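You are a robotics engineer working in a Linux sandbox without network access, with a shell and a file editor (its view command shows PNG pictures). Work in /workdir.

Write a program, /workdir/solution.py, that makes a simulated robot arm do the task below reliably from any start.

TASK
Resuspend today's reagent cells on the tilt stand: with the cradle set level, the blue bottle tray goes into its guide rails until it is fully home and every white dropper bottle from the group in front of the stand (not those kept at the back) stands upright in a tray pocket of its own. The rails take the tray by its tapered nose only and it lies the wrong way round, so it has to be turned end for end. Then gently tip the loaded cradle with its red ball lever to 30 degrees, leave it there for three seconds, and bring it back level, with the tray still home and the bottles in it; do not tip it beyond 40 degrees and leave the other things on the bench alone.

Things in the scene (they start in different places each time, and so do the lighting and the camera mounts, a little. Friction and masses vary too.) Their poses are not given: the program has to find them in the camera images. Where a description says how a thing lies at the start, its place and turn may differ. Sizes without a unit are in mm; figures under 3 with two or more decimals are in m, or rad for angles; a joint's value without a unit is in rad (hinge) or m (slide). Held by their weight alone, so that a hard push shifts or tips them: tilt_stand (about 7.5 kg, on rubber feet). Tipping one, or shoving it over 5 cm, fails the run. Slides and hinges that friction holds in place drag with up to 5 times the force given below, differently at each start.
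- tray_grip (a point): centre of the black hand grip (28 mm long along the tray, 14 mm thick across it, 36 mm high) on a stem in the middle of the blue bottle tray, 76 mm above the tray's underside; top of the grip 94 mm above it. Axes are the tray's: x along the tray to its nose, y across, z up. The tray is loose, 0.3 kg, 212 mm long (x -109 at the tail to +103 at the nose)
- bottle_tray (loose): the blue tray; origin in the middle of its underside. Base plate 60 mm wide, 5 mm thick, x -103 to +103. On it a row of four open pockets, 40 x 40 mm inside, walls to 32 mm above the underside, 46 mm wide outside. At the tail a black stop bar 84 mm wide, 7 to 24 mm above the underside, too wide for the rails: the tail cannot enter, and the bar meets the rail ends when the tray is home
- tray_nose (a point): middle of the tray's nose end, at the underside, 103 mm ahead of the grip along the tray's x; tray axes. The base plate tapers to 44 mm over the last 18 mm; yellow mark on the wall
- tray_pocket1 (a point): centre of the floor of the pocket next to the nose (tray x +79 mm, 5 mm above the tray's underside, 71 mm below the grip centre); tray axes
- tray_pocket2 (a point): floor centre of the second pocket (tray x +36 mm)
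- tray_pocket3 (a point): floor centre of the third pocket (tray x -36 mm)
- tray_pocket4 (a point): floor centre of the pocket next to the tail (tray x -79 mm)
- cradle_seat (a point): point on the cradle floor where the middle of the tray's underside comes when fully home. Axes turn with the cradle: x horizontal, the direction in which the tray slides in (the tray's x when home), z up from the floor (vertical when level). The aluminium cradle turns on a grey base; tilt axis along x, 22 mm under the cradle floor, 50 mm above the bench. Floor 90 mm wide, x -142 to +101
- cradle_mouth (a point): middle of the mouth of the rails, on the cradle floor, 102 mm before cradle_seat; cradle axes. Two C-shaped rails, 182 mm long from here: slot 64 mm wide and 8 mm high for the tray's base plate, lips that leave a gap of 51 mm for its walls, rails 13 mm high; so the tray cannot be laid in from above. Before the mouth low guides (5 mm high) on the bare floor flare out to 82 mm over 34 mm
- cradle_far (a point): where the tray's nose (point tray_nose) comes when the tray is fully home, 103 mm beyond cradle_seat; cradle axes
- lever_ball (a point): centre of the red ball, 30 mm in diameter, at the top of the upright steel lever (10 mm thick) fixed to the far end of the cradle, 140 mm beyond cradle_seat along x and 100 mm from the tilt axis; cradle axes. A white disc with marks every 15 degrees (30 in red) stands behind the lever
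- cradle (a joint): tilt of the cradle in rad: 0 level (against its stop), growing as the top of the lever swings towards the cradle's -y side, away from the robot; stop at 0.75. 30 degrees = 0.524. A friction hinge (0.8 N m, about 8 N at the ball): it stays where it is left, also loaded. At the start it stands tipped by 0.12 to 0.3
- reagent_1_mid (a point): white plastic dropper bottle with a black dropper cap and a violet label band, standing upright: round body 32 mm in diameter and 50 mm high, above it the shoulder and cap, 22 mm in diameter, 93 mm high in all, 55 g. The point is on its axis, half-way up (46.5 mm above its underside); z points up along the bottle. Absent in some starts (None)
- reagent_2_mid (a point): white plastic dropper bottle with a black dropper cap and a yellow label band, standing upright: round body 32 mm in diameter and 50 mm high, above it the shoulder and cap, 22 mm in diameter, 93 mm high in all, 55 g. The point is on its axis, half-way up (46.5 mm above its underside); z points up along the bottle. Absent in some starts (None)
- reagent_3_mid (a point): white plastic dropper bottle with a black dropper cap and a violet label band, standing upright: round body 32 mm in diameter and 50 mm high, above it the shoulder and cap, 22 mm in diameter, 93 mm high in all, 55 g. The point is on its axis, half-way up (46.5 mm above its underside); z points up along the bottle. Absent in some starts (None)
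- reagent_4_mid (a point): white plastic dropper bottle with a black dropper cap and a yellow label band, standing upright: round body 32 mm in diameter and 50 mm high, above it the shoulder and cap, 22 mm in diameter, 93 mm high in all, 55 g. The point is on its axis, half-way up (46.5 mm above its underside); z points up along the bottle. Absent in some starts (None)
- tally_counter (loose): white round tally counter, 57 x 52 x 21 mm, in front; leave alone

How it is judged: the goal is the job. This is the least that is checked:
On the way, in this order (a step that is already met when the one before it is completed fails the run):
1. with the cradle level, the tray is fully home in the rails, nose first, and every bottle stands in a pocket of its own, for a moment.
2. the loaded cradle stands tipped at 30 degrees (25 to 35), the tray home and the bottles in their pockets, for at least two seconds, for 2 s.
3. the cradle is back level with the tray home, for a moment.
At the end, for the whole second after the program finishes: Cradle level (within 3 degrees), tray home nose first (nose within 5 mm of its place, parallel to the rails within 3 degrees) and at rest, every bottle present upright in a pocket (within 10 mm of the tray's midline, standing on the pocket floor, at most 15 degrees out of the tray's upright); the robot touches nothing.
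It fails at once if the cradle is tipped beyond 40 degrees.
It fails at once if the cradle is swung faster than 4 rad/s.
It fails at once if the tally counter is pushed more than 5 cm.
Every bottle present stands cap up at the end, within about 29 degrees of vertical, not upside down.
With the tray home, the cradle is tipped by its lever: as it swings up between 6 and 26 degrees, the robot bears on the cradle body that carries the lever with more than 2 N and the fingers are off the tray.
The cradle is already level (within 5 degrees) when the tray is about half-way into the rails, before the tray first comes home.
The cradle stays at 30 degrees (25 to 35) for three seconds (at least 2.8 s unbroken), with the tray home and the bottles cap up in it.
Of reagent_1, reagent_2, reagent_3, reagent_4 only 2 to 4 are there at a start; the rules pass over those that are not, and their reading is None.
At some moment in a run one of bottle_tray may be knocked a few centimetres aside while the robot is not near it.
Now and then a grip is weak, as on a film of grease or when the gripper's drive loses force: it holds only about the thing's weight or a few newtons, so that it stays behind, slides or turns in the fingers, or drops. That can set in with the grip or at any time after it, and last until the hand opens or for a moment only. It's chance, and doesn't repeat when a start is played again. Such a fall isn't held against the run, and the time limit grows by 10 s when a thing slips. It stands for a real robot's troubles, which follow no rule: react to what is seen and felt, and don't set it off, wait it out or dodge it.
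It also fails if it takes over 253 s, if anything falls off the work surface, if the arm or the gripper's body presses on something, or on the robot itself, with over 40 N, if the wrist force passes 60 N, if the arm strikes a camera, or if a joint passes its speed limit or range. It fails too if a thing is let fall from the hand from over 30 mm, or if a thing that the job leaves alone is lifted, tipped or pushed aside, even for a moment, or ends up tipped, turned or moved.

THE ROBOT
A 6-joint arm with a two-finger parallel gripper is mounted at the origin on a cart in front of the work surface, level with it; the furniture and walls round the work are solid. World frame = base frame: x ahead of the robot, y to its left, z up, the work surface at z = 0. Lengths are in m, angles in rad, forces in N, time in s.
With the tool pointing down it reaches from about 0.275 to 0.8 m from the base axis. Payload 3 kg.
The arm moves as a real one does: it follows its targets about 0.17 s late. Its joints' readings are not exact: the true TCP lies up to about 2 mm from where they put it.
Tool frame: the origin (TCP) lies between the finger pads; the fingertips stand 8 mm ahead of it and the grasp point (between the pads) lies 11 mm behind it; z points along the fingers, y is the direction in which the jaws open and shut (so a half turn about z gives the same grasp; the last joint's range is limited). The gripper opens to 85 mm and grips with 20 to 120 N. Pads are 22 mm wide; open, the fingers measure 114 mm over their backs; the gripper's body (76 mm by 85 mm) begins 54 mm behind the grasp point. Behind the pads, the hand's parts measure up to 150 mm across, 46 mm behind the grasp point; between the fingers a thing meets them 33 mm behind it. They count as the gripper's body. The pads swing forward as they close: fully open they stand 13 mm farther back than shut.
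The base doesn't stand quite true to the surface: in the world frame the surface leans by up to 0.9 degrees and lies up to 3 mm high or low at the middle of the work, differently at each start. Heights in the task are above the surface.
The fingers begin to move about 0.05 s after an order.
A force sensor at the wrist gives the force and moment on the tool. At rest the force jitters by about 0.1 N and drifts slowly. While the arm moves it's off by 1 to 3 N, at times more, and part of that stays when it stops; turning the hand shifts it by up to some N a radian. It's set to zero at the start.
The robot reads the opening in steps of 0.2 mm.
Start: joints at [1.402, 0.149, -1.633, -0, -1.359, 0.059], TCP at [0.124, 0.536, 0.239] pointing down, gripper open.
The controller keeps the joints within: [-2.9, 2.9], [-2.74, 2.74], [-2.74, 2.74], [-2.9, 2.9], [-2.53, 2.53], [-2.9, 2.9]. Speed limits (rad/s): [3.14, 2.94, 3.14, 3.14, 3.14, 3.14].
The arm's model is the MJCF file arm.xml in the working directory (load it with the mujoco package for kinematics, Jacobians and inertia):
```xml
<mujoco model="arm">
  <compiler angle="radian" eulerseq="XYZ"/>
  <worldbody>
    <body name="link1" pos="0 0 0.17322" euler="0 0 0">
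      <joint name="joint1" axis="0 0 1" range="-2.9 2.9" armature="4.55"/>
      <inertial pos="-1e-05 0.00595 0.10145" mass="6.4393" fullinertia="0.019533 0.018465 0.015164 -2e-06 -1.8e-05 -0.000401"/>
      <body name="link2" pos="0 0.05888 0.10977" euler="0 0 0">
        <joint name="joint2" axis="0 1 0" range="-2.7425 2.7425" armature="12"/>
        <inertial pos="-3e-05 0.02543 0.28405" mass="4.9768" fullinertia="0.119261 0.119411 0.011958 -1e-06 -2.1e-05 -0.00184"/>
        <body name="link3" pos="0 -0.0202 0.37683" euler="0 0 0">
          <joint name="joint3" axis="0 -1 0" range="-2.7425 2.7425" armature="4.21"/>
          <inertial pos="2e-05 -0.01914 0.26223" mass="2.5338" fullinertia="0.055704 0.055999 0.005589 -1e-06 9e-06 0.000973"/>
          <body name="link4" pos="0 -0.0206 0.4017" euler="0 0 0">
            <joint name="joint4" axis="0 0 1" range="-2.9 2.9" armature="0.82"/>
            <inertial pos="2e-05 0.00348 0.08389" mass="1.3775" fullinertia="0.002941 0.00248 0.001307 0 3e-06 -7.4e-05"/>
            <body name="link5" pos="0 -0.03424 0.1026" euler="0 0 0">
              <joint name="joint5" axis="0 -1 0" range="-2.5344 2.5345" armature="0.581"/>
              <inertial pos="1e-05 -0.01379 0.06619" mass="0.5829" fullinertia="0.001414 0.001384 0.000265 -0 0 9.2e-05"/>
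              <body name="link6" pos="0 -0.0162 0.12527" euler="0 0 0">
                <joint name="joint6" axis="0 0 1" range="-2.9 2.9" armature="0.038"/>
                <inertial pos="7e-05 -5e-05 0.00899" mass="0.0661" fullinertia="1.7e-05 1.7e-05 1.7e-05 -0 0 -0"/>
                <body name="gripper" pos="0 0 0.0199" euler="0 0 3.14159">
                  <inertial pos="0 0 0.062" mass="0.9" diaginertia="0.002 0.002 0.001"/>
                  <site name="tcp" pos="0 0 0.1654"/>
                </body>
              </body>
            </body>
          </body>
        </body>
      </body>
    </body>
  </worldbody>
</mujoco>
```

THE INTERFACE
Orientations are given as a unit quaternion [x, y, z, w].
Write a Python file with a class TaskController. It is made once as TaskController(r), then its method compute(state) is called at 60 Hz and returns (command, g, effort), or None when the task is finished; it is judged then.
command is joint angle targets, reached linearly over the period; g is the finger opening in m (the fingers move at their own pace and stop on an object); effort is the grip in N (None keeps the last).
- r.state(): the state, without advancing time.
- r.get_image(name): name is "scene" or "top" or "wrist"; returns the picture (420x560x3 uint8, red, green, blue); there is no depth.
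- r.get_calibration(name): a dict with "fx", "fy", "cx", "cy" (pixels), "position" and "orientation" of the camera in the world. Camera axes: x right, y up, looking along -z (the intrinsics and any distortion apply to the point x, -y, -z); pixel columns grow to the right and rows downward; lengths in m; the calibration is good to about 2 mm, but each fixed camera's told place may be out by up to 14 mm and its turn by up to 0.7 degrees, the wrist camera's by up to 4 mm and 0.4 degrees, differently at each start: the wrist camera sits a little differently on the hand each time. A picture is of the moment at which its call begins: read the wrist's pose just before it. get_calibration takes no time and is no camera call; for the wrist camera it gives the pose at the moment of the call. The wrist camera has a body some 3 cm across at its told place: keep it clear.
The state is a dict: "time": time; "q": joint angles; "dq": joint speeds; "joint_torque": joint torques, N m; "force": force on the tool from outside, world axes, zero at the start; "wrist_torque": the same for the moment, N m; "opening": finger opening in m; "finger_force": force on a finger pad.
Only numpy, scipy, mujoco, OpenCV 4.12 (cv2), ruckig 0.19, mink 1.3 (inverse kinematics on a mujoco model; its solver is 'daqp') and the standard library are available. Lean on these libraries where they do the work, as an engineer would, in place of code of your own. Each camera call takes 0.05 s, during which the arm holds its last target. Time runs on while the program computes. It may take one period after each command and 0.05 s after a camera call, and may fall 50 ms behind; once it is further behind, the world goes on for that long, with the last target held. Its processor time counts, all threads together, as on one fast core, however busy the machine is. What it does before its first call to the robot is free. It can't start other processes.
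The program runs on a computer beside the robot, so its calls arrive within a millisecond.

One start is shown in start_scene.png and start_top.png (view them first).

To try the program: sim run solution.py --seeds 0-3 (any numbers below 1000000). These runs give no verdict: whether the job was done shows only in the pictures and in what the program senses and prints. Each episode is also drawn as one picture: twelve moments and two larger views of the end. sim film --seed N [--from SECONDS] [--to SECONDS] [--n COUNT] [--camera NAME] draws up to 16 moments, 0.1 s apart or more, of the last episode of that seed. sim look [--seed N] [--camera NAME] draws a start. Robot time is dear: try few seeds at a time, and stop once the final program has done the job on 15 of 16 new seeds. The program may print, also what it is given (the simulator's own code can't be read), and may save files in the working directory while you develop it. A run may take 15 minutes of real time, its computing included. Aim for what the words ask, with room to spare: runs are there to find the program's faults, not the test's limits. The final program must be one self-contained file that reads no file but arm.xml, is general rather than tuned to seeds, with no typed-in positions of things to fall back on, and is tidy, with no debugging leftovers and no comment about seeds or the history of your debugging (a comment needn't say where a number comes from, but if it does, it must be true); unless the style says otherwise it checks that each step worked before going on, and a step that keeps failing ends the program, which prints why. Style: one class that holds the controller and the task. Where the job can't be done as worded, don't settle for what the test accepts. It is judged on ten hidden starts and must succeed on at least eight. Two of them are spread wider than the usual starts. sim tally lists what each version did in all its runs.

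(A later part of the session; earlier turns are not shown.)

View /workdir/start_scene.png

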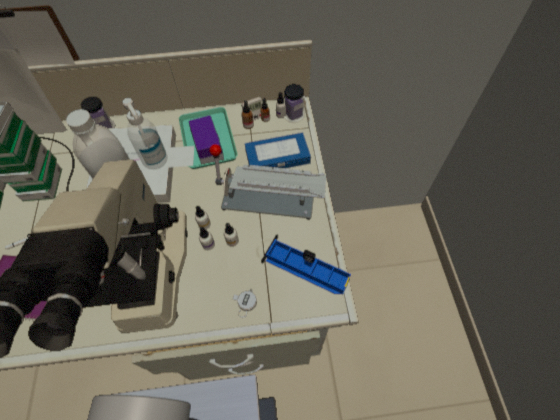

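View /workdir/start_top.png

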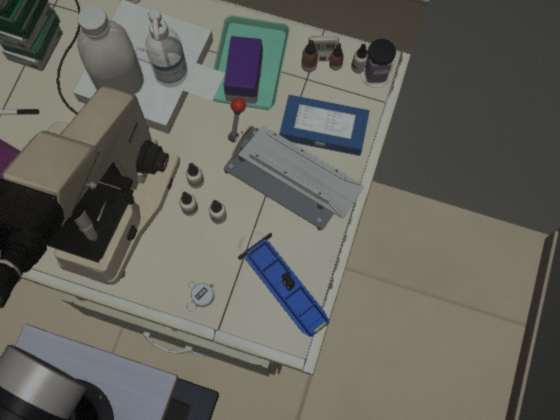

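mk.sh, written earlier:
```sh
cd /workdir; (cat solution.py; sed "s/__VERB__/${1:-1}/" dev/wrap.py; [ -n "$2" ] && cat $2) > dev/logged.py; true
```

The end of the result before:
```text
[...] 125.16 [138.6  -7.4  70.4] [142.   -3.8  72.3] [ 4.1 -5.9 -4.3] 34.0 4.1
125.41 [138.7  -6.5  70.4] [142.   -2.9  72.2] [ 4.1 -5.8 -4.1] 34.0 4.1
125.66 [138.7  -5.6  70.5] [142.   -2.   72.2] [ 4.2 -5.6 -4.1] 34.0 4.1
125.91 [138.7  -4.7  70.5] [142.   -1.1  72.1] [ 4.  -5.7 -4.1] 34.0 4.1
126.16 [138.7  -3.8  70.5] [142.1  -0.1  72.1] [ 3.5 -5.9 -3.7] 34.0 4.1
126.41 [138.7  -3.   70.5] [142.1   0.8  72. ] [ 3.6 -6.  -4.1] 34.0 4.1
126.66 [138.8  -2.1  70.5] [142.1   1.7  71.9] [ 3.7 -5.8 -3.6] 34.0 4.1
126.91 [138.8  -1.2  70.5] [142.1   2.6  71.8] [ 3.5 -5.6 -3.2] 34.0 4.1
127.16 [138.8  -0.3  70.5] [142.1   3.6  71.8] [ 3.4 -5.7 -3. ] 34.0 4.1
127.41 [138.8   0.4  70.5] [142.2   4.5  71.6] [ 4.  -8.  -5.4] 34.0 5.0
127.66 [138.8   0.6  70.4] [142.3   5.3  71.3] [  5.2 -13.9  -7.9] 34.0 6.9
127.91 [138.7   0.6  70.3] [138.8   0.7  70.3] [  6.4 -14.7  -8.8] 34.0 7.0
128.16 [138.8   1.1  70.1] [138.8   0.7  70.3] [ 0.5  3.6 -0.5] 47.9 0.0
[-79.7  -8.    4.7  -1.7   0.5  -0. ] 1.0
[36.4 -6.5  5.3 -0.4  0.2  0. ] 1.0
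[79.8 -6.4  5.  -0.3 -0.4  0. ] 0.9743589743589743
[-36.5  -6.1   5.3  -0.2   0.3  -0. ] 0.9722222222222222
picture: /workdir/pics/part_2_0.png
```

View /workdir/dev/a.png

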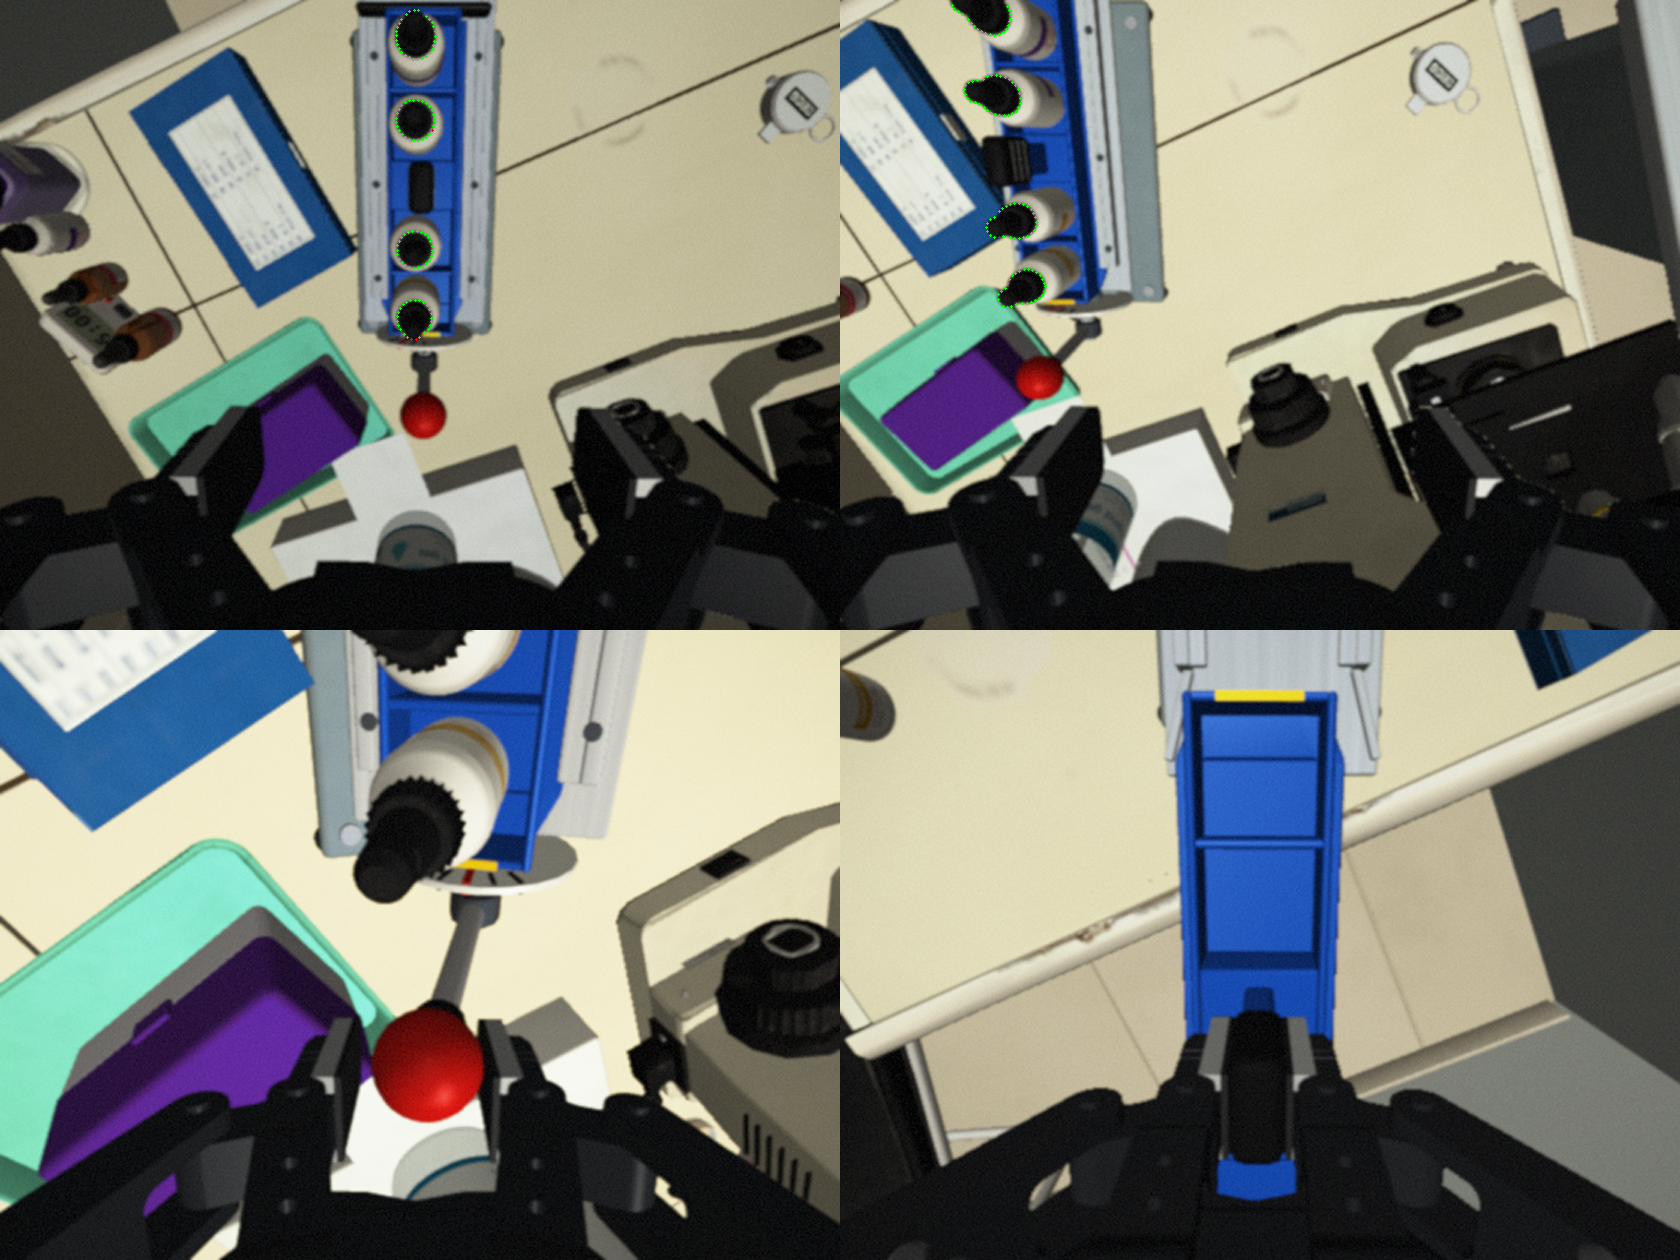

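```bash
cd /workdir; PYTHONPATH=dev python - <<'E'
from ed import Ed
e=Ed()
e('''((0.02, 0.0, 0.38), (0.04, 0.15, 0.40),
                               (-0.07, 0.06, 0.42), (-0.15, 0.19, 0.48)):''','''((0.04, 0.15, 0.40), (-0.15, 0.19, 0.48),
                               (-0.08, 0.08, 0.42), (0.0, 0.0, 0.38)):''')
e("self._find_tray(views[2:])","self._find_tray(views)")
e('''key=lambda tray: self._share(views, TRAY_SHAPE[1:], tray))
        best, best_share = self._fit(views, self._tray_shape(best), best, (0, 1, 5), reach=4)
        if best_share < 0.5:
            best, best_share = None, 0.4
''','''key=lambda tray: self._share(views[-1:], TRAY_SHAPE[1:], tray)
                   + self._share(views[-1:], GRIP_SHAPE, tray))
        best, best_share = self._fit(views[-1:], self._tray_shape(best), best, (0, 1, 5), reach=4)
        if best_share < 0.5:
            best, best_share = None, 0.4
        views = views[1:3]
''')
e('''CAP_HEIGHT, CAP_WIDTH''','''GRIP_SHAPE = [(box((-0.0135, 0.0135), (-0.0065, 0.0065), (0.059, 0.093)), "black")]
CAP_HEIGHT, CAP_WIDTH''')
e('''        self._check_bottle(in_hand, self._picture("wrist"))
        yield from self._move(above, 0.15)''','''        view = yield from self._look()
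        self._check_bottle(in_hand, view)
        self._check_tray_stayed(view)
        yield from self._move(above, 0.15)''')
e('''    def _stand_up(self, bottle):''','''    def _check_tray_stayed(self, view):
        shares = [self._share([view], GRIP_SHAPE + TRAY_SHAPE[2:], self.tray @ pose((x, 0, 0)))
                  for x in np.arange(0.002, -0.07, -0.002)]
        if max(shares[3:]) > max(shares[:3]) + 0.1:
            raise RuntimeError("the tray has been moved")

    def _stand_up(self, bottle):''')
e('''        bottles = []
        for bottle, share in sorted(found, key=lambda item: -item[1]):
            if share > 0.6 and all(norm((bottle - b) @ (0, 0, CAP_HEIGHT, 1)) > 0.02
                                   for b in bottles):
                bottles.append(bottle)
''','''        bottles = []
        for bottle, share in sorted(found, key=lambda item: -item[1]):
            cap = apply(bottle, (0, 0, CAP_HEIGHT))
            above_bench = (inv(self.level) @ bottle)[2, 3] > -FLOOR_HEIGHT - 0.008
            if share > 0.68 and above_bench and all(norm(cap - other) > 0.02 for other in taken):
                bottles.append(bottle)
                taken.append(cap)
''')
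e("decoys = [apply(self.level @ PIVOT, (BALL[0], 0, 0))]       # the lever's hub","taken = [apply(self.level @ PIVOT, (BALL[0], 0, 0))]    # the lever's hub is dark too")
e.s=e.s.replace("decoys","taken")
e("< 0.6 * self.effort","< 0.75 * self.effort")
e('''            return norm(self.state["force"] - resting) > BUMP_FORCE''','''            drift = 6.0 * (abs(twist) + norm(swing))    # turning shifts the sensor's zero
            return norm(self.state["force"] - resting) > BUMP_FORCE + drift''')
e('''            drags.append(-(self.state["force"] - self.free_force) @ self.hand[:3, :3] @ along)
            return np.mean(drags[-3:]) > stop_force''','''            force = self.state["force"] - self.free_force
            drags.append(-force @ self.hand[:3, :3] @ along)
            return np.mean(drags[-3:]) > stop_force or norm(force) > LEVER_FORCE + 4''')
e.s=e.s.replace("48.0","LEVER_FORCE")
e("BUMP_FORCE = 22.0\n","BUMP_FORCE, LEVER_FORCE = 22.0, 48.0\n")
e('''        yield from self._swing_to_stop(tilt)
''','''        yield from self._swing_to_stop(tilt + 2 * LEVER_PLAY)
''')
e('''                self.effort = LIGHT_GRIP
''','''                if self.hand[2, 3] > self.refuge[2, 3] + 0.045:
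                    yield from self._move(self._raised(self.refuge, 0.045), 0.15)
                self.effort = LIGHT_GRIP    # lets the thing slide if it lands early
''')
e("self.opening = GRIP_WIDTH + 0.03","self.opening = GRIP_WIDTH + 0.02")
e.save()
E
cat > dev/t4.py <<'E'
from off import *
for run,ks in ((114235,(19,20,21,22,24,38,44)),(93387,(8,19,43,50))):
  for k in ks:
    V(run,27);cr=c.cradle;v=V(run,k);c.cradle=cr
    T=c._find_tray([v,v,v,v]);print(run,k,round(c.state['time'],1),None if T is None else (six(inv(cr)@T),c._share([v],c._tray_shape(T),T),c._share([v],GRIP_SHAPE,T)))
for run,ks in ((114235,(31,36)),(93387,(26,31,36,41)),('A',(47,52,57,62))):
  for k in ks:
    v=V(run,k);print(np.round([100*c._share([v],GRIP_SHAPE+TRAY_SHAPE[2:],c.tray@pose((x,0,0))) for x in np.arange(.03,-.05,-.002)]).astype(int))
E
python dev/t4.py
cat > dev/topple.py <<'E'

_B2=TaskController
class TaskController(_B2):
    ntop=0
    def _load_bottle(s,bottle,grasp,drop,pocket):
        if s.ntop<2 and (s.ntop==0 or len(s._free_pockets())<4):
            s.ntop+=1
            pick=bottle@grasp; s.opening=.036
            yield from s._move(s._at_height(pick,.22)); yield from s._move(pick,.1); yield from s._grip(CAP_WIDTH,40); s.needs_firm_grip=False
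            rng=np.random.default_rng()
            while 1:
                a=rng.uniform(0,6.28); g=bottle@nudge((0,0,.012,.55*np.cos(a),.55*np.sin(a),0))@grasp
                if s._reachable(g) and s._clearance(g,.06,s._obstacles(bottle))>0: break
            yield from s._move(s._raised(pick,.012)); yield from s._move(g); s.held=None; s.opening=.085; yield from s._wait(.3)
            yield from s._move(g@pose((0,0,-.05)))
            raise RuntimeError('TEST toppled')
        yield from super()._load_bottle(bottle,grasp,drop,pocket)
    def _plan_stand_up(s,b):
        o=super()._plan_stand_up(b); s.P('standup',b[:3,2],b[:3,3],*[(x[:3,3],x[:3,2],np.round(s._joints_for(x),2)) for x in o]); return o
E
sh dev/mk.sh 1 dev/topple.py; time sim run dev/logged.py --seeds 3,6 | grep -v -e inhand -e ' mark ' -e 'survey start' -e felt -e swing
```

```text
114235 19 52.9 (array([-25.4,  -0.1,   0. ,   0. ,  -0. ,  -0. ]), np.float64(0.8813559322033898), np.float64(0.25))
114235 20 54.3 (array([-11.1, -26.4, -60.4,   4. ,  -0.2,   0.1]), np.float64(0.8269230769230769), np.float64(0.02564102564102564))
114235 21 55.6 (array([-21.8,  -0.2,   0. ,   0. ,   0. ,  -0. ]), np.float64(0.9320987654320988), np.float64(0.71875))
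114235 22 56.8 (array([-21.6,   0.3,  -0. ,  -0. ,  -0. ,  -0.1]), np.float64(0.8450704225352113), np.float64(0.6363636363636364))
114235 24 68.0 (array([ 1.1, -0. ,  0. ,  0. ,  0. ,  0. ]), np.float64(0.8296296296296296), np.float64(0.9117647058823529))
114235 38 97.5 (array([ 1.1, -0. ,  0. ,  0. ,  0. ,  0. ]), np.float64(0.837037037037037), np.float64(0.6764705882352942))
114235 44 119.5 (array([ 1. , -0.3,  0. ,  0. , -0. , -0. ]), np.float64(0.762962962962963), np.float64(0.2647058823529412))
93387 8 25.3 None
93387 19 52.9 (array([ 0.6, -0.3,  0. , -0. ,  0. , -0.1]), np.float64(0.7969924812030075), np.float64(0.17647058823529413))
93387 43 106.3 (array([ 0.7, -0.4,  0. , -0. , -0. , -0. ]), np.float64(0.7910447761194029), np.float64(0.11764705882352941))
93387 50 130.5 (array([ 0.6, -0.4,  0. ,  0. ,  0. , -0.1]), np.float64(0.753731343283582), np.float64(0.17647058823529413))
[ 0  0  3  3  0  0  0  0  0  0  0  0  0  1  5 70 27  0  0  0  0  0  0  0  0  0  0  0  0  0  0  0  0  0  0  0  0  0  0  0]
[ 0  0  3  0  3  1  0  0  0  0  0  0  0  1  4 67 29  2  0  0  0  0  0  0  0  0  0  0  0  0  0  0  0  0  0  0  0  0  0  1]
[ 0  1  1  1  1  0  3  1  1  1  1  3  0  7  1 21  1  3  0  0  0  0  1  0  1  0  0  0  1  0  0  0  0  0  0  0  0  0  0  0]
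[ 0  1  1  0  0  1  0  0  1  0  0  1  0  1  0 22  3  3  4  0  1  1  3  1  0  1  0  1  3  0  0  0  0  0  0  0  0  0  0  0]
[ 0  0  3  3  0  0  0  0  0  0  0  0  0  0  1 67 27  0  0  0  0  0  0  0  0  0  0  0  0  0  0  0  0  0  0  0  0  0  0  0]
[ 0  0  5  0  3  0  0  0  0  0  0  0  0  1  1 62 27  2  0  0  0  0  0  0  0  0  0  0  0  0  0  0  0  0  0  0  0  0  1  1]
[ 1  0  1  0  0  2  3  5  7  8 10  9 12 13 18 21 30 16 14 15 13 11  8  7  7  6  3  2  0  2  0  0  2  2  0  2  0  0  0  0]
[ 1  1  1  2  1  1  1  1  2  1  2  2  1  3  4 19 19  4  3  3  1  5  0  2  1  0  2  0  1  1  0  0  4  0  2  0  0  0  0  0]
[ 0  0  4  2  0  0  0  0  0  0  0  0  0  2  3 64 30  1  0  0  0  0  0  0  0  0  0  0  0  0  0  0  0  0  0  0  0  0  0  0]
[ 0  0  4  0  2  0  0  0  0  0  0  0  0  0  1 47 40  4  2  0  0  1  2  1  2  1  1  1  0  1  0  1  0  0  0  0  0  0  0  0]
seed 3: ran (182.34 s, 4.83 s of it while the program computed)
  peaks (forces smoothed over 0.04 s; joint_speed as a share of its limit): {'wrist_N': 20.1, 'joint_speed': 0.5}
  printed:
    /workdir/dev/runs/90856
    16.1 #7 stand [ 575.7 -212.    72.5    6.3    3.9   73.3] tilt 0.119 mount [-0.9  0.6 -0.5  0.   0.1 -0.1] ball [ 0.6284 -0.0898  0.148 ] [ 0.6246 -0.0813  0.1514]
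    23.0 #7 release at [140.9   1.4  69.1] F [14.6 -2.2 -6.9] 5.7
    29.9 #11 SURVEY cpu 0.8 screws 23 cradle [ 573.  -211.2   72.8] [ 0.0101 -0.0031] tray [-175.1  163.1  -79.2   -1.9   -0.1  165.4] shares [1.0, 1.0, 1.0, 0.99, 0.59, 0.49, 0.47, 0.35, 0.11]
    29.9 #11    bottles [ 82.9 186.5 -73.9   1. ] [ 99.6 113.2 -72.9   1. ] [ 29.6 103.1 -72.7   1. ] [  6.3 164.4 -73.4   1. ]
    32.9 #13 fit tray [-0.1  0.4  3.5  0.5 -1.7  0.1] 0.94
    32.9 #13 fit tray [ 0.1 -0.   0.  -0.   0.   0. ] 0.94
    34.1 #14 fit tray [-2.6  0.3 -0.  -0.  -0.   0. ] 0.89
    35.8 #14 grip 0.013386 61.0 gave [-0.  -0.  -0.3] F [-1.4 -0.2  9.5] q [ 2.33 -0.2   1.96  0.01  0.98 -1.84]
    49.1 #18 release at [ 2.6  0.1 65. ] F [-1.8 -7.4 -0.9] 59.0
    57.9 #22 SURVEY cpu 1.0 screws 22 cradle [ 573.1 -211.2   72.9] [ 0.01   -0.0107] tray [0.4 0.4 0.  0.  0.  0. ] shares [1.0, 1.0, 1.0, 0.96, 0.4, 0.34, 0.31, 0.2, 0.12, 0.1]
    57.9 #22    bottles [ 99.6 113.3 -72.2   1. ] [ 82.9 186.7 -72.7   1. ] [ 29.6 103.3 -72.2   1. ] [  6.3 164.6 -72.5   1. ]
    61.6 #22 grip 0.021146 39.6 gave [ 0.   0.  -0.2] F [ 0.4 -0.2  6.4] q [ 2.7  -0.07  2.1   0.01  0.96 -1.38]
    64.1 s, load bottles: TEST toppled
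    70.8 #26 SURVEY cpu 0.4 screws 22 cradle [ 573.1 -211.2   73. ] [ 0.0099 -0.0101] tray [ 0.4  0.3  0.   0.  -0.   0.1] shares [1.0, 1.0, 1.0, 0.95, 0.49, 0.46, 0.37]
    70.8 #26    bottles [ 82.8 186.7 -72.8   1. ] [ 29.5 103.3 -72.5   1. ] [ 99.7 113.4 -72.6   1. ] [-24.8  169.5  -68.9    0.17]
    73.0 #27 fit cap [-0.6 -0.4  0.   0.   0.   0. ] 1.0
    74.7 #27 grip 0.021534 22.4 gave [ 0.   0.  -0.1] F [-0.1 -0.   4.3] q [ 2.81 -0.04  2.15  0.11  0.98 -2.02]
    81.1 #30 release at [80.1  0.4 69.3] F [-1.2  1.   6.5] 22.6
    82.5 #31 fit cap [-0.2  0.4  0.  -0.   0.  -0. ] 0.9
    85.8 #31 grip 0.021146 39.2 gave [-0.  -0.  -0.2] F [ 0.1 -0.3  6. ] q [ 2.85 -0.2   1.97  0.12  0.97 -1.64]
    88.3 s, load bottles: TEST toppled
    95.0 #35 SURVEY cpu 0.4 screws 21 cradle [ 573.1 -211.2   73.1] [ 0.0099 -0.011 ] tray [ 0.4  0.3 -0.  -0.   0.   0.1] shares [1.0, 0.97, 0.96, 0.95, 0.37, 0.33]
    95.0 #35    bottles [ 29.5 103.3 -72.6   1. ] [79.1  1.   4.9  1. ] [ 81.5  123.9  -61.1    0.07] [-25.   170.   -69.6    0.18]
    97.3 #36 fit cap [ 0.3 -0.3  0.   0.  -0.   0. ] 1.0
    98.9 #36 grip 0.021534 23.1 gave [ 0. -0.  0.] F [-0.3 -0.4  0.4] q [ 2.76 -0.22  1.94  0.01  0.98 -0.62]
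    105.8 #39 release at [36.5  0.3 69. ] F [-1.5  0.7  6.9] 23.7
    107.2 #40 fit cap [ 0.6  0.6  0.   0.  -0.  -0. ] 1.0
    113.1 #44 SURVEY cpu 0.7 screws 21 cradle [ 573.1 -211.3   73.1] [ 0.0098 -0.0105] tray [ 0.6  0.3  0.   0.  -0.   0.1] shares [0.99, 0.99, 0.97, 0.96, 0.91, 0.59, 0.43, 0.33]
    113.1 #44    bottles [37.   0.1  5.5  1. ] [79.2  1.   4.9  1. ] [ 81.4  123.6  -60.7    0.06] [-24.5  169.8  -68.1    0.16]
    113.1 #44 standup [-0.8224 -0.5654  0.0626] [ 0.4787 -0.0975  0.0119] (array([ 0.4524, -0.1155,  0.0154]), array([ 0.545 ,  0.3747, -0.75  ]), array([ 2.46, -0.17,  2.43,  1.22,  0.74, -2.31])) (array([ 0.4177, -0.0793,  0.0311]), array([ 0.6124,  0.3536, -0.7071]), array([2.48, 0.01, 2.62, 1.37, 0.73, 0.78]))
    119.6 #44 grip 0.031039999999999998 24.6 gave [-0.  0.  0.] F [-0.3  0.1 -0.5] q [ 2.46 -0.17  2.43  1.22  0.74 -2.31]
    129.5 #44 release at [ 81.9 187.5 -39.5] F [-2.6 -0.8 10.4] 25.5
    139.3 #48 SURVEY cpu 0.5 screws 21 cradle [ 573.1 -211.3   73.2] [ 0.0097 -0.0115] tray [0.5 0.3 0.  0.  0.  0.1] shares [1.0, 0.99, 0.99, 0.99, 0.95, 0.45, 0.43]
    139.3 #48    bottles [ 78.4 190.4 -72.6   1. ] [79.1  1.   4.8  1. ] [37.1 -0.1  5.4  1. ] [-24.9  169.8  -69.4    0.18]
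    141.6 #49 fit cap [-0.4 -0.2  0.   0.   0.   0. ] 1.0
    143.2 #49 grip 0.021534 22.3 gave [-0.  0. -0.] F [ 0.2 -0.3  1.4] q [ 2.86 -0.    2.17  0.01  0.95 -1.57]
    149.8 #52 release at [-35.5   0.2  69.3] F [-1.5  0.1  6.6] 22.6
    151.2 #53 fit cap [0.1 0.4 0.  0.  0.  0. ] 1.0
    157.2 #57 SURVEY cpu 0.9 screws 22 cradle [ 573.  -211.3   73.3] [ 0.0097 -0.0101] tray [ 0.5  0.3 -0.   0.   0.   0.1] shares [0.99, 0.96, 0.95, 0.89, 0.58, 0.44, 0.41, 0.31, 0.27, 0.24]
    157.2 #57    bottles [36.6  1.3  5.   1. ] [79.2  1.1  4.8  1. ] [-24.7  169.5  -69.1    0.17] [-36.    1.5   5.8   1. ]
    157.2 #57 standup [-0.3042 -0.9368  0.1728] [ 0.4044 -0.186   0.0022] (array([ 0.3948, -0.2157,  0.0091]), array([ 0.1774,  0.5462, -0.8186]), array([ 2.24, -0.44,  1.98,  0.55,  1.15, -2.49])) (array([ 0.3925, -0.2879,  0.0274]), array([ 0.3536, -0.6124, -0.7071]), array([ 2.84, -0.01,  2.41, -1.42,  0.51, -1.16]))
    162.8 #57 grip 0.031234 25.1 gave [-0.  0. -0.] F [-0.1 -0.1  4.3] q [ 2.24 -0.44  1.98  0.55  1.15 -2.49]
    172.8 #57 release at [-125.6  150.9  -39.5] F [-1.5  0.7  5. ] 25.2
    181.0 #61 SURVEY cpu 0.4 screws 21 cradle [ 573.  -211.3   73.3] [ 0.0096 -0.0101] tray [ 0.5  0.3  0.  -0.  -0.   0.1] shares [1.0, 0.99, 0.97, 0.88, 0.46, 0.35, 0.33, 0.26, 0.25]
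    181.0 #61    bottles [-118.5  161.3  -72.9    1. ] [36.6  1.2  4.9  1. ] [79.2  1.1  4.9  1. ] [-35.9   1.5   5.7   1. ]
    Stopped: 'load bottles' keeps failing: TEST toppled
seed 6: ran (165.42 s, 2.21 s of it while the program computed)
  peaks (forces smoothed over 0.04 s; joint_speed as a share of its limit): {'wrist_N': 50.57, 'joint_speed': 0.53}
  printed:
    /workdir/dev/runs/102335
    16.2 #7 stand [ 594.7 -243.2   74.5    7.7    5.5   70. ] tilt 0.155 mount [-1.6 -0.4  0.6 -0.   0.  -0.1] ball [ 0.6549 -0.1143  0.148 ] [ 0.6536 -0.1155  0.1513]
    22.5 #7 release at [141.2  -1.4  68.7] F [15.8 -3.8 -8.7] 6.3
    28.9 #11 SURVEY cpu 0.3 screws 23 cradle [ 592.  -242.2   74.9] [-0.0023  0.0185] tray [-87.  178.7 -77.4   0.1  -0.  178.3] shares [1.0, 0.96, 0.57, 0.41]
    28.9 #11    bottles [121.6 139.9 -72.8   1. ] [ 38.3 162.1 -73.3   1. ]
    31.9 #13 fit tray [ 1.3  0.6  1.7  0.4 -0.2 -0. ] 0.86
    31.9 #13 fit tray [ 0.1 -0.   0.  -0.   0.   0. ] 0.86
    33.2 #14 fit tray [-2.7  0.2 -0.   0.   0.  -0. ] 0.85
    34.8 #14 grip 0.013386 60.7 gave [-0.  -0.  -0.2] F [-1.5  0.4  6.7] q [ 2.49 -0.15  2.   -0.01  1.01 -1.84]
    48.2 #18 release at [ 4.1  0.1 65.3] F [-2.9 -7.   3.1] 59.4
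    56.2 #22 SURVEY cpu 0.2 screws 21 cradle [ 592.1 -242.2   74.9] [-0.0023  0.014 ] tray [ 1.3  0.   0.  -0.   0.   0.1] shares [1.0, 0.95, 0.4]
    56.2 #22    bottles [121.6 140.  -72.3   1. ] [ 38.2 162.2 -72.7   1. ]
    59.8 #22 grip 0.021146 39.2 gave [ 0.   0.  -0.1] F [ 0.3 -0.3  5.2] q [ 2.75 -0.16  1.99 -0.    1.01 -1.61]
    62.2 s, load bottles: TEST toppled
    68.9 #26 SURVEY cpu 0.4 screws 21 cradle [ 592.  -242.2   75. ] [-0.0024  0.015 ] tray [ 1.3  0.  -0.   0.  -0.   0. ] shares [1.0, 0.96, 0.42]
    68.9 #26    bottles [121.7 140.  -72.5   1. ] [  6.2  169.7  -66.     0.14]
    71.0 #27 fit cap [-0.7 -0.   0.  -0.   0.  -0. ] 1.0
    72.7 #27 grip 0.021534 23.5 gave [0. 0. 0.] F [-0.1 -0.2  1.7] q [ 2.82 -0.22  1.95  0.21  0.99 -1.66]
    79.2 #30 release at [-33.5   0.   69.6] F [-0.7 -0.   6.1] 23.7
    80.5 #31 fit cap [-0.2  0.5  0.  -0.  -0.  -0. ] 0.91
    86.0 #35 SURVEY cpu 0.4 screws 20 cradle [ 592.  -242.2   75.1] [-0.0024  0.014 ] tray [ 1.4 -0.   0.   0.  -0.   0.1] shares [0.95, 0.88, 0.26]
    86.0 #35    bottles [  6.2  169.7  -65.3    0.14] [-35.    1.    6.2   1. ]
    86.0 #35 standup [-0.5968 -0.7906  0.1368] [ 0.4337 -0.1784  0.0121] (array([ 0.4147, -0.2036,  0.0179]), array([ 0.3637,  0.4818, -0.7972]), array([ 2.24, -0.33,  2.14,  0.76,  1.01, -2.35])) (array([ 0.4099, -0.2179,  0.0346]), array([ 0.7071, -0.    , -0.7071]), array([2.38, 0.04, 2.64, 1.71, 0.52, 0.81]))
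    91.5 #35 grip 0.031234 24.4 gave [-0.  0. -0.] F [-0.7 -0.   2.4] q [ 2.24 -0.33  2.14  0.76  1.01 -2.35]
    101.5 #35 release at [-38.6 179.8 -39.8] F [-1.3  0.5 11.3] 25.1
    111.4 #39 SURVEY cpu 0.3 screws 21 cradle [ 591.9 -242.2   75.2] [-0.0024  0.016 ] tray [ 1.3 -0.1  0.   0.   0.   0. ] shares [1.0, 0.86, 0.42, 0.26]
    111.4 #39    bottles [-43.1 188.2 -72.8   1. ] [-35.    1.1   6.3   1. ]
    115.0 #39 grip 0.021146 39.2 gave [-0.  -0.  -0.2] F [ 0.7 -0.1  6.2] q [ 2.57 -0.1   2.05 -0.01  1.   -1.79]
    117.5 s, load bottles: TEST toppled
    124.2 #43 SURVEY cpu 0.4 screws 21 cradle [ 592.  -242.2   75.2] [-0.0025  0.0158] tray [ 1.4  0.  -0.  -0.  -0.   0.1] shares [0.88, 0.77, 0.4, 0.25]
    124.2 #43    bottles [-35.1   1.1   6.1   1. ] [-65.2  207.3  -75.5    0.24]
    124.2 #43 standup [-0.826  -0.5096  0.2408] [ 0.3737 -0.2328  0.0032] (array([ 0.3476, -0.249 ,  0.0123]), array([ 0.4392,  0.2709, -0.8566]), array([ 2.09, -0.15,  2.33,  0.76,  0.84, -2.18])) (array([ 0.4099, -0.2179,  0.0346]), array([ 0.7071, -0.    , -0.7071]), array([2.38, 0.04, 2.64, 1.71, 0.52, 0.81]))
    130.4 s, load bottles: the fingers closed to 42 mm, not 32
    137.5 #47 SURVEY cpu 0.3 screws 20 cradle [ 592.  -242.2   75.3] [-0.0025  0.0138] tray [ 1.4 -0.  -0.   0.  -0.   0.1] shares [0.88, 0.81, 0.36, 0.25]
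    137.5 #47    bottles [-35.1   1.    6.1   1. ] [-65.5  203.8  -63.9    0.12]
    137.5 #47 standup [-0.8617 -0.4931  0.1197] [ 0.3772 -0.2342  0.0143] (array([ 0.3498, -0.2499,  0.0196]), array([ 0.5359,  0.3067, -0.7866]), array([ 2.03, -0.18,  2.35,  0.9 ,  0.9 , -2.32])) (array([ 0.4099, -0.2179,  0.0346]), array([ 0.7071, -0.    , -0.7071]), array([2.38, 0.04, 2.64, 1.71, 0.52, 0.81]))
    143.2 #47 grip 0.031039999999999998 24.0 gave [-0.  0. -0.] F [ 0.3 -0.6 -0.1] q [ 2.03 -0.18  2.35  0.9   0.9  -2.32]
    154.2 #47 release at [-39.3 178.2 -47.6] F [-0.6  0.8  6.4] 23.0
    164.1 #51 SURVEY cpu 0.4 screws 21 cradle [ 591.9 -242.2   75.3] [-0.0025  0.0155] tray [ 1.4 -0.1  0.   0.   0.   0.1] shares [1.0, 0.86, 0.4, 0.22]
    164.1 #51    bottles [-41.7 180.2 -72.8   1. ] [-35.    1.1   6.    1. ]
    Stopped: 'load bottles' keeps failing: the fingers closed to 42 mm, not 32
seed 3 drawn, picture: /workdir/pics/film_14_3.png
seed 6 drawn, picture: /workdir/pics/film_14_6.png
2 run

real	10m20.061s
user	0m0.039s
sys	0m0.024s
```

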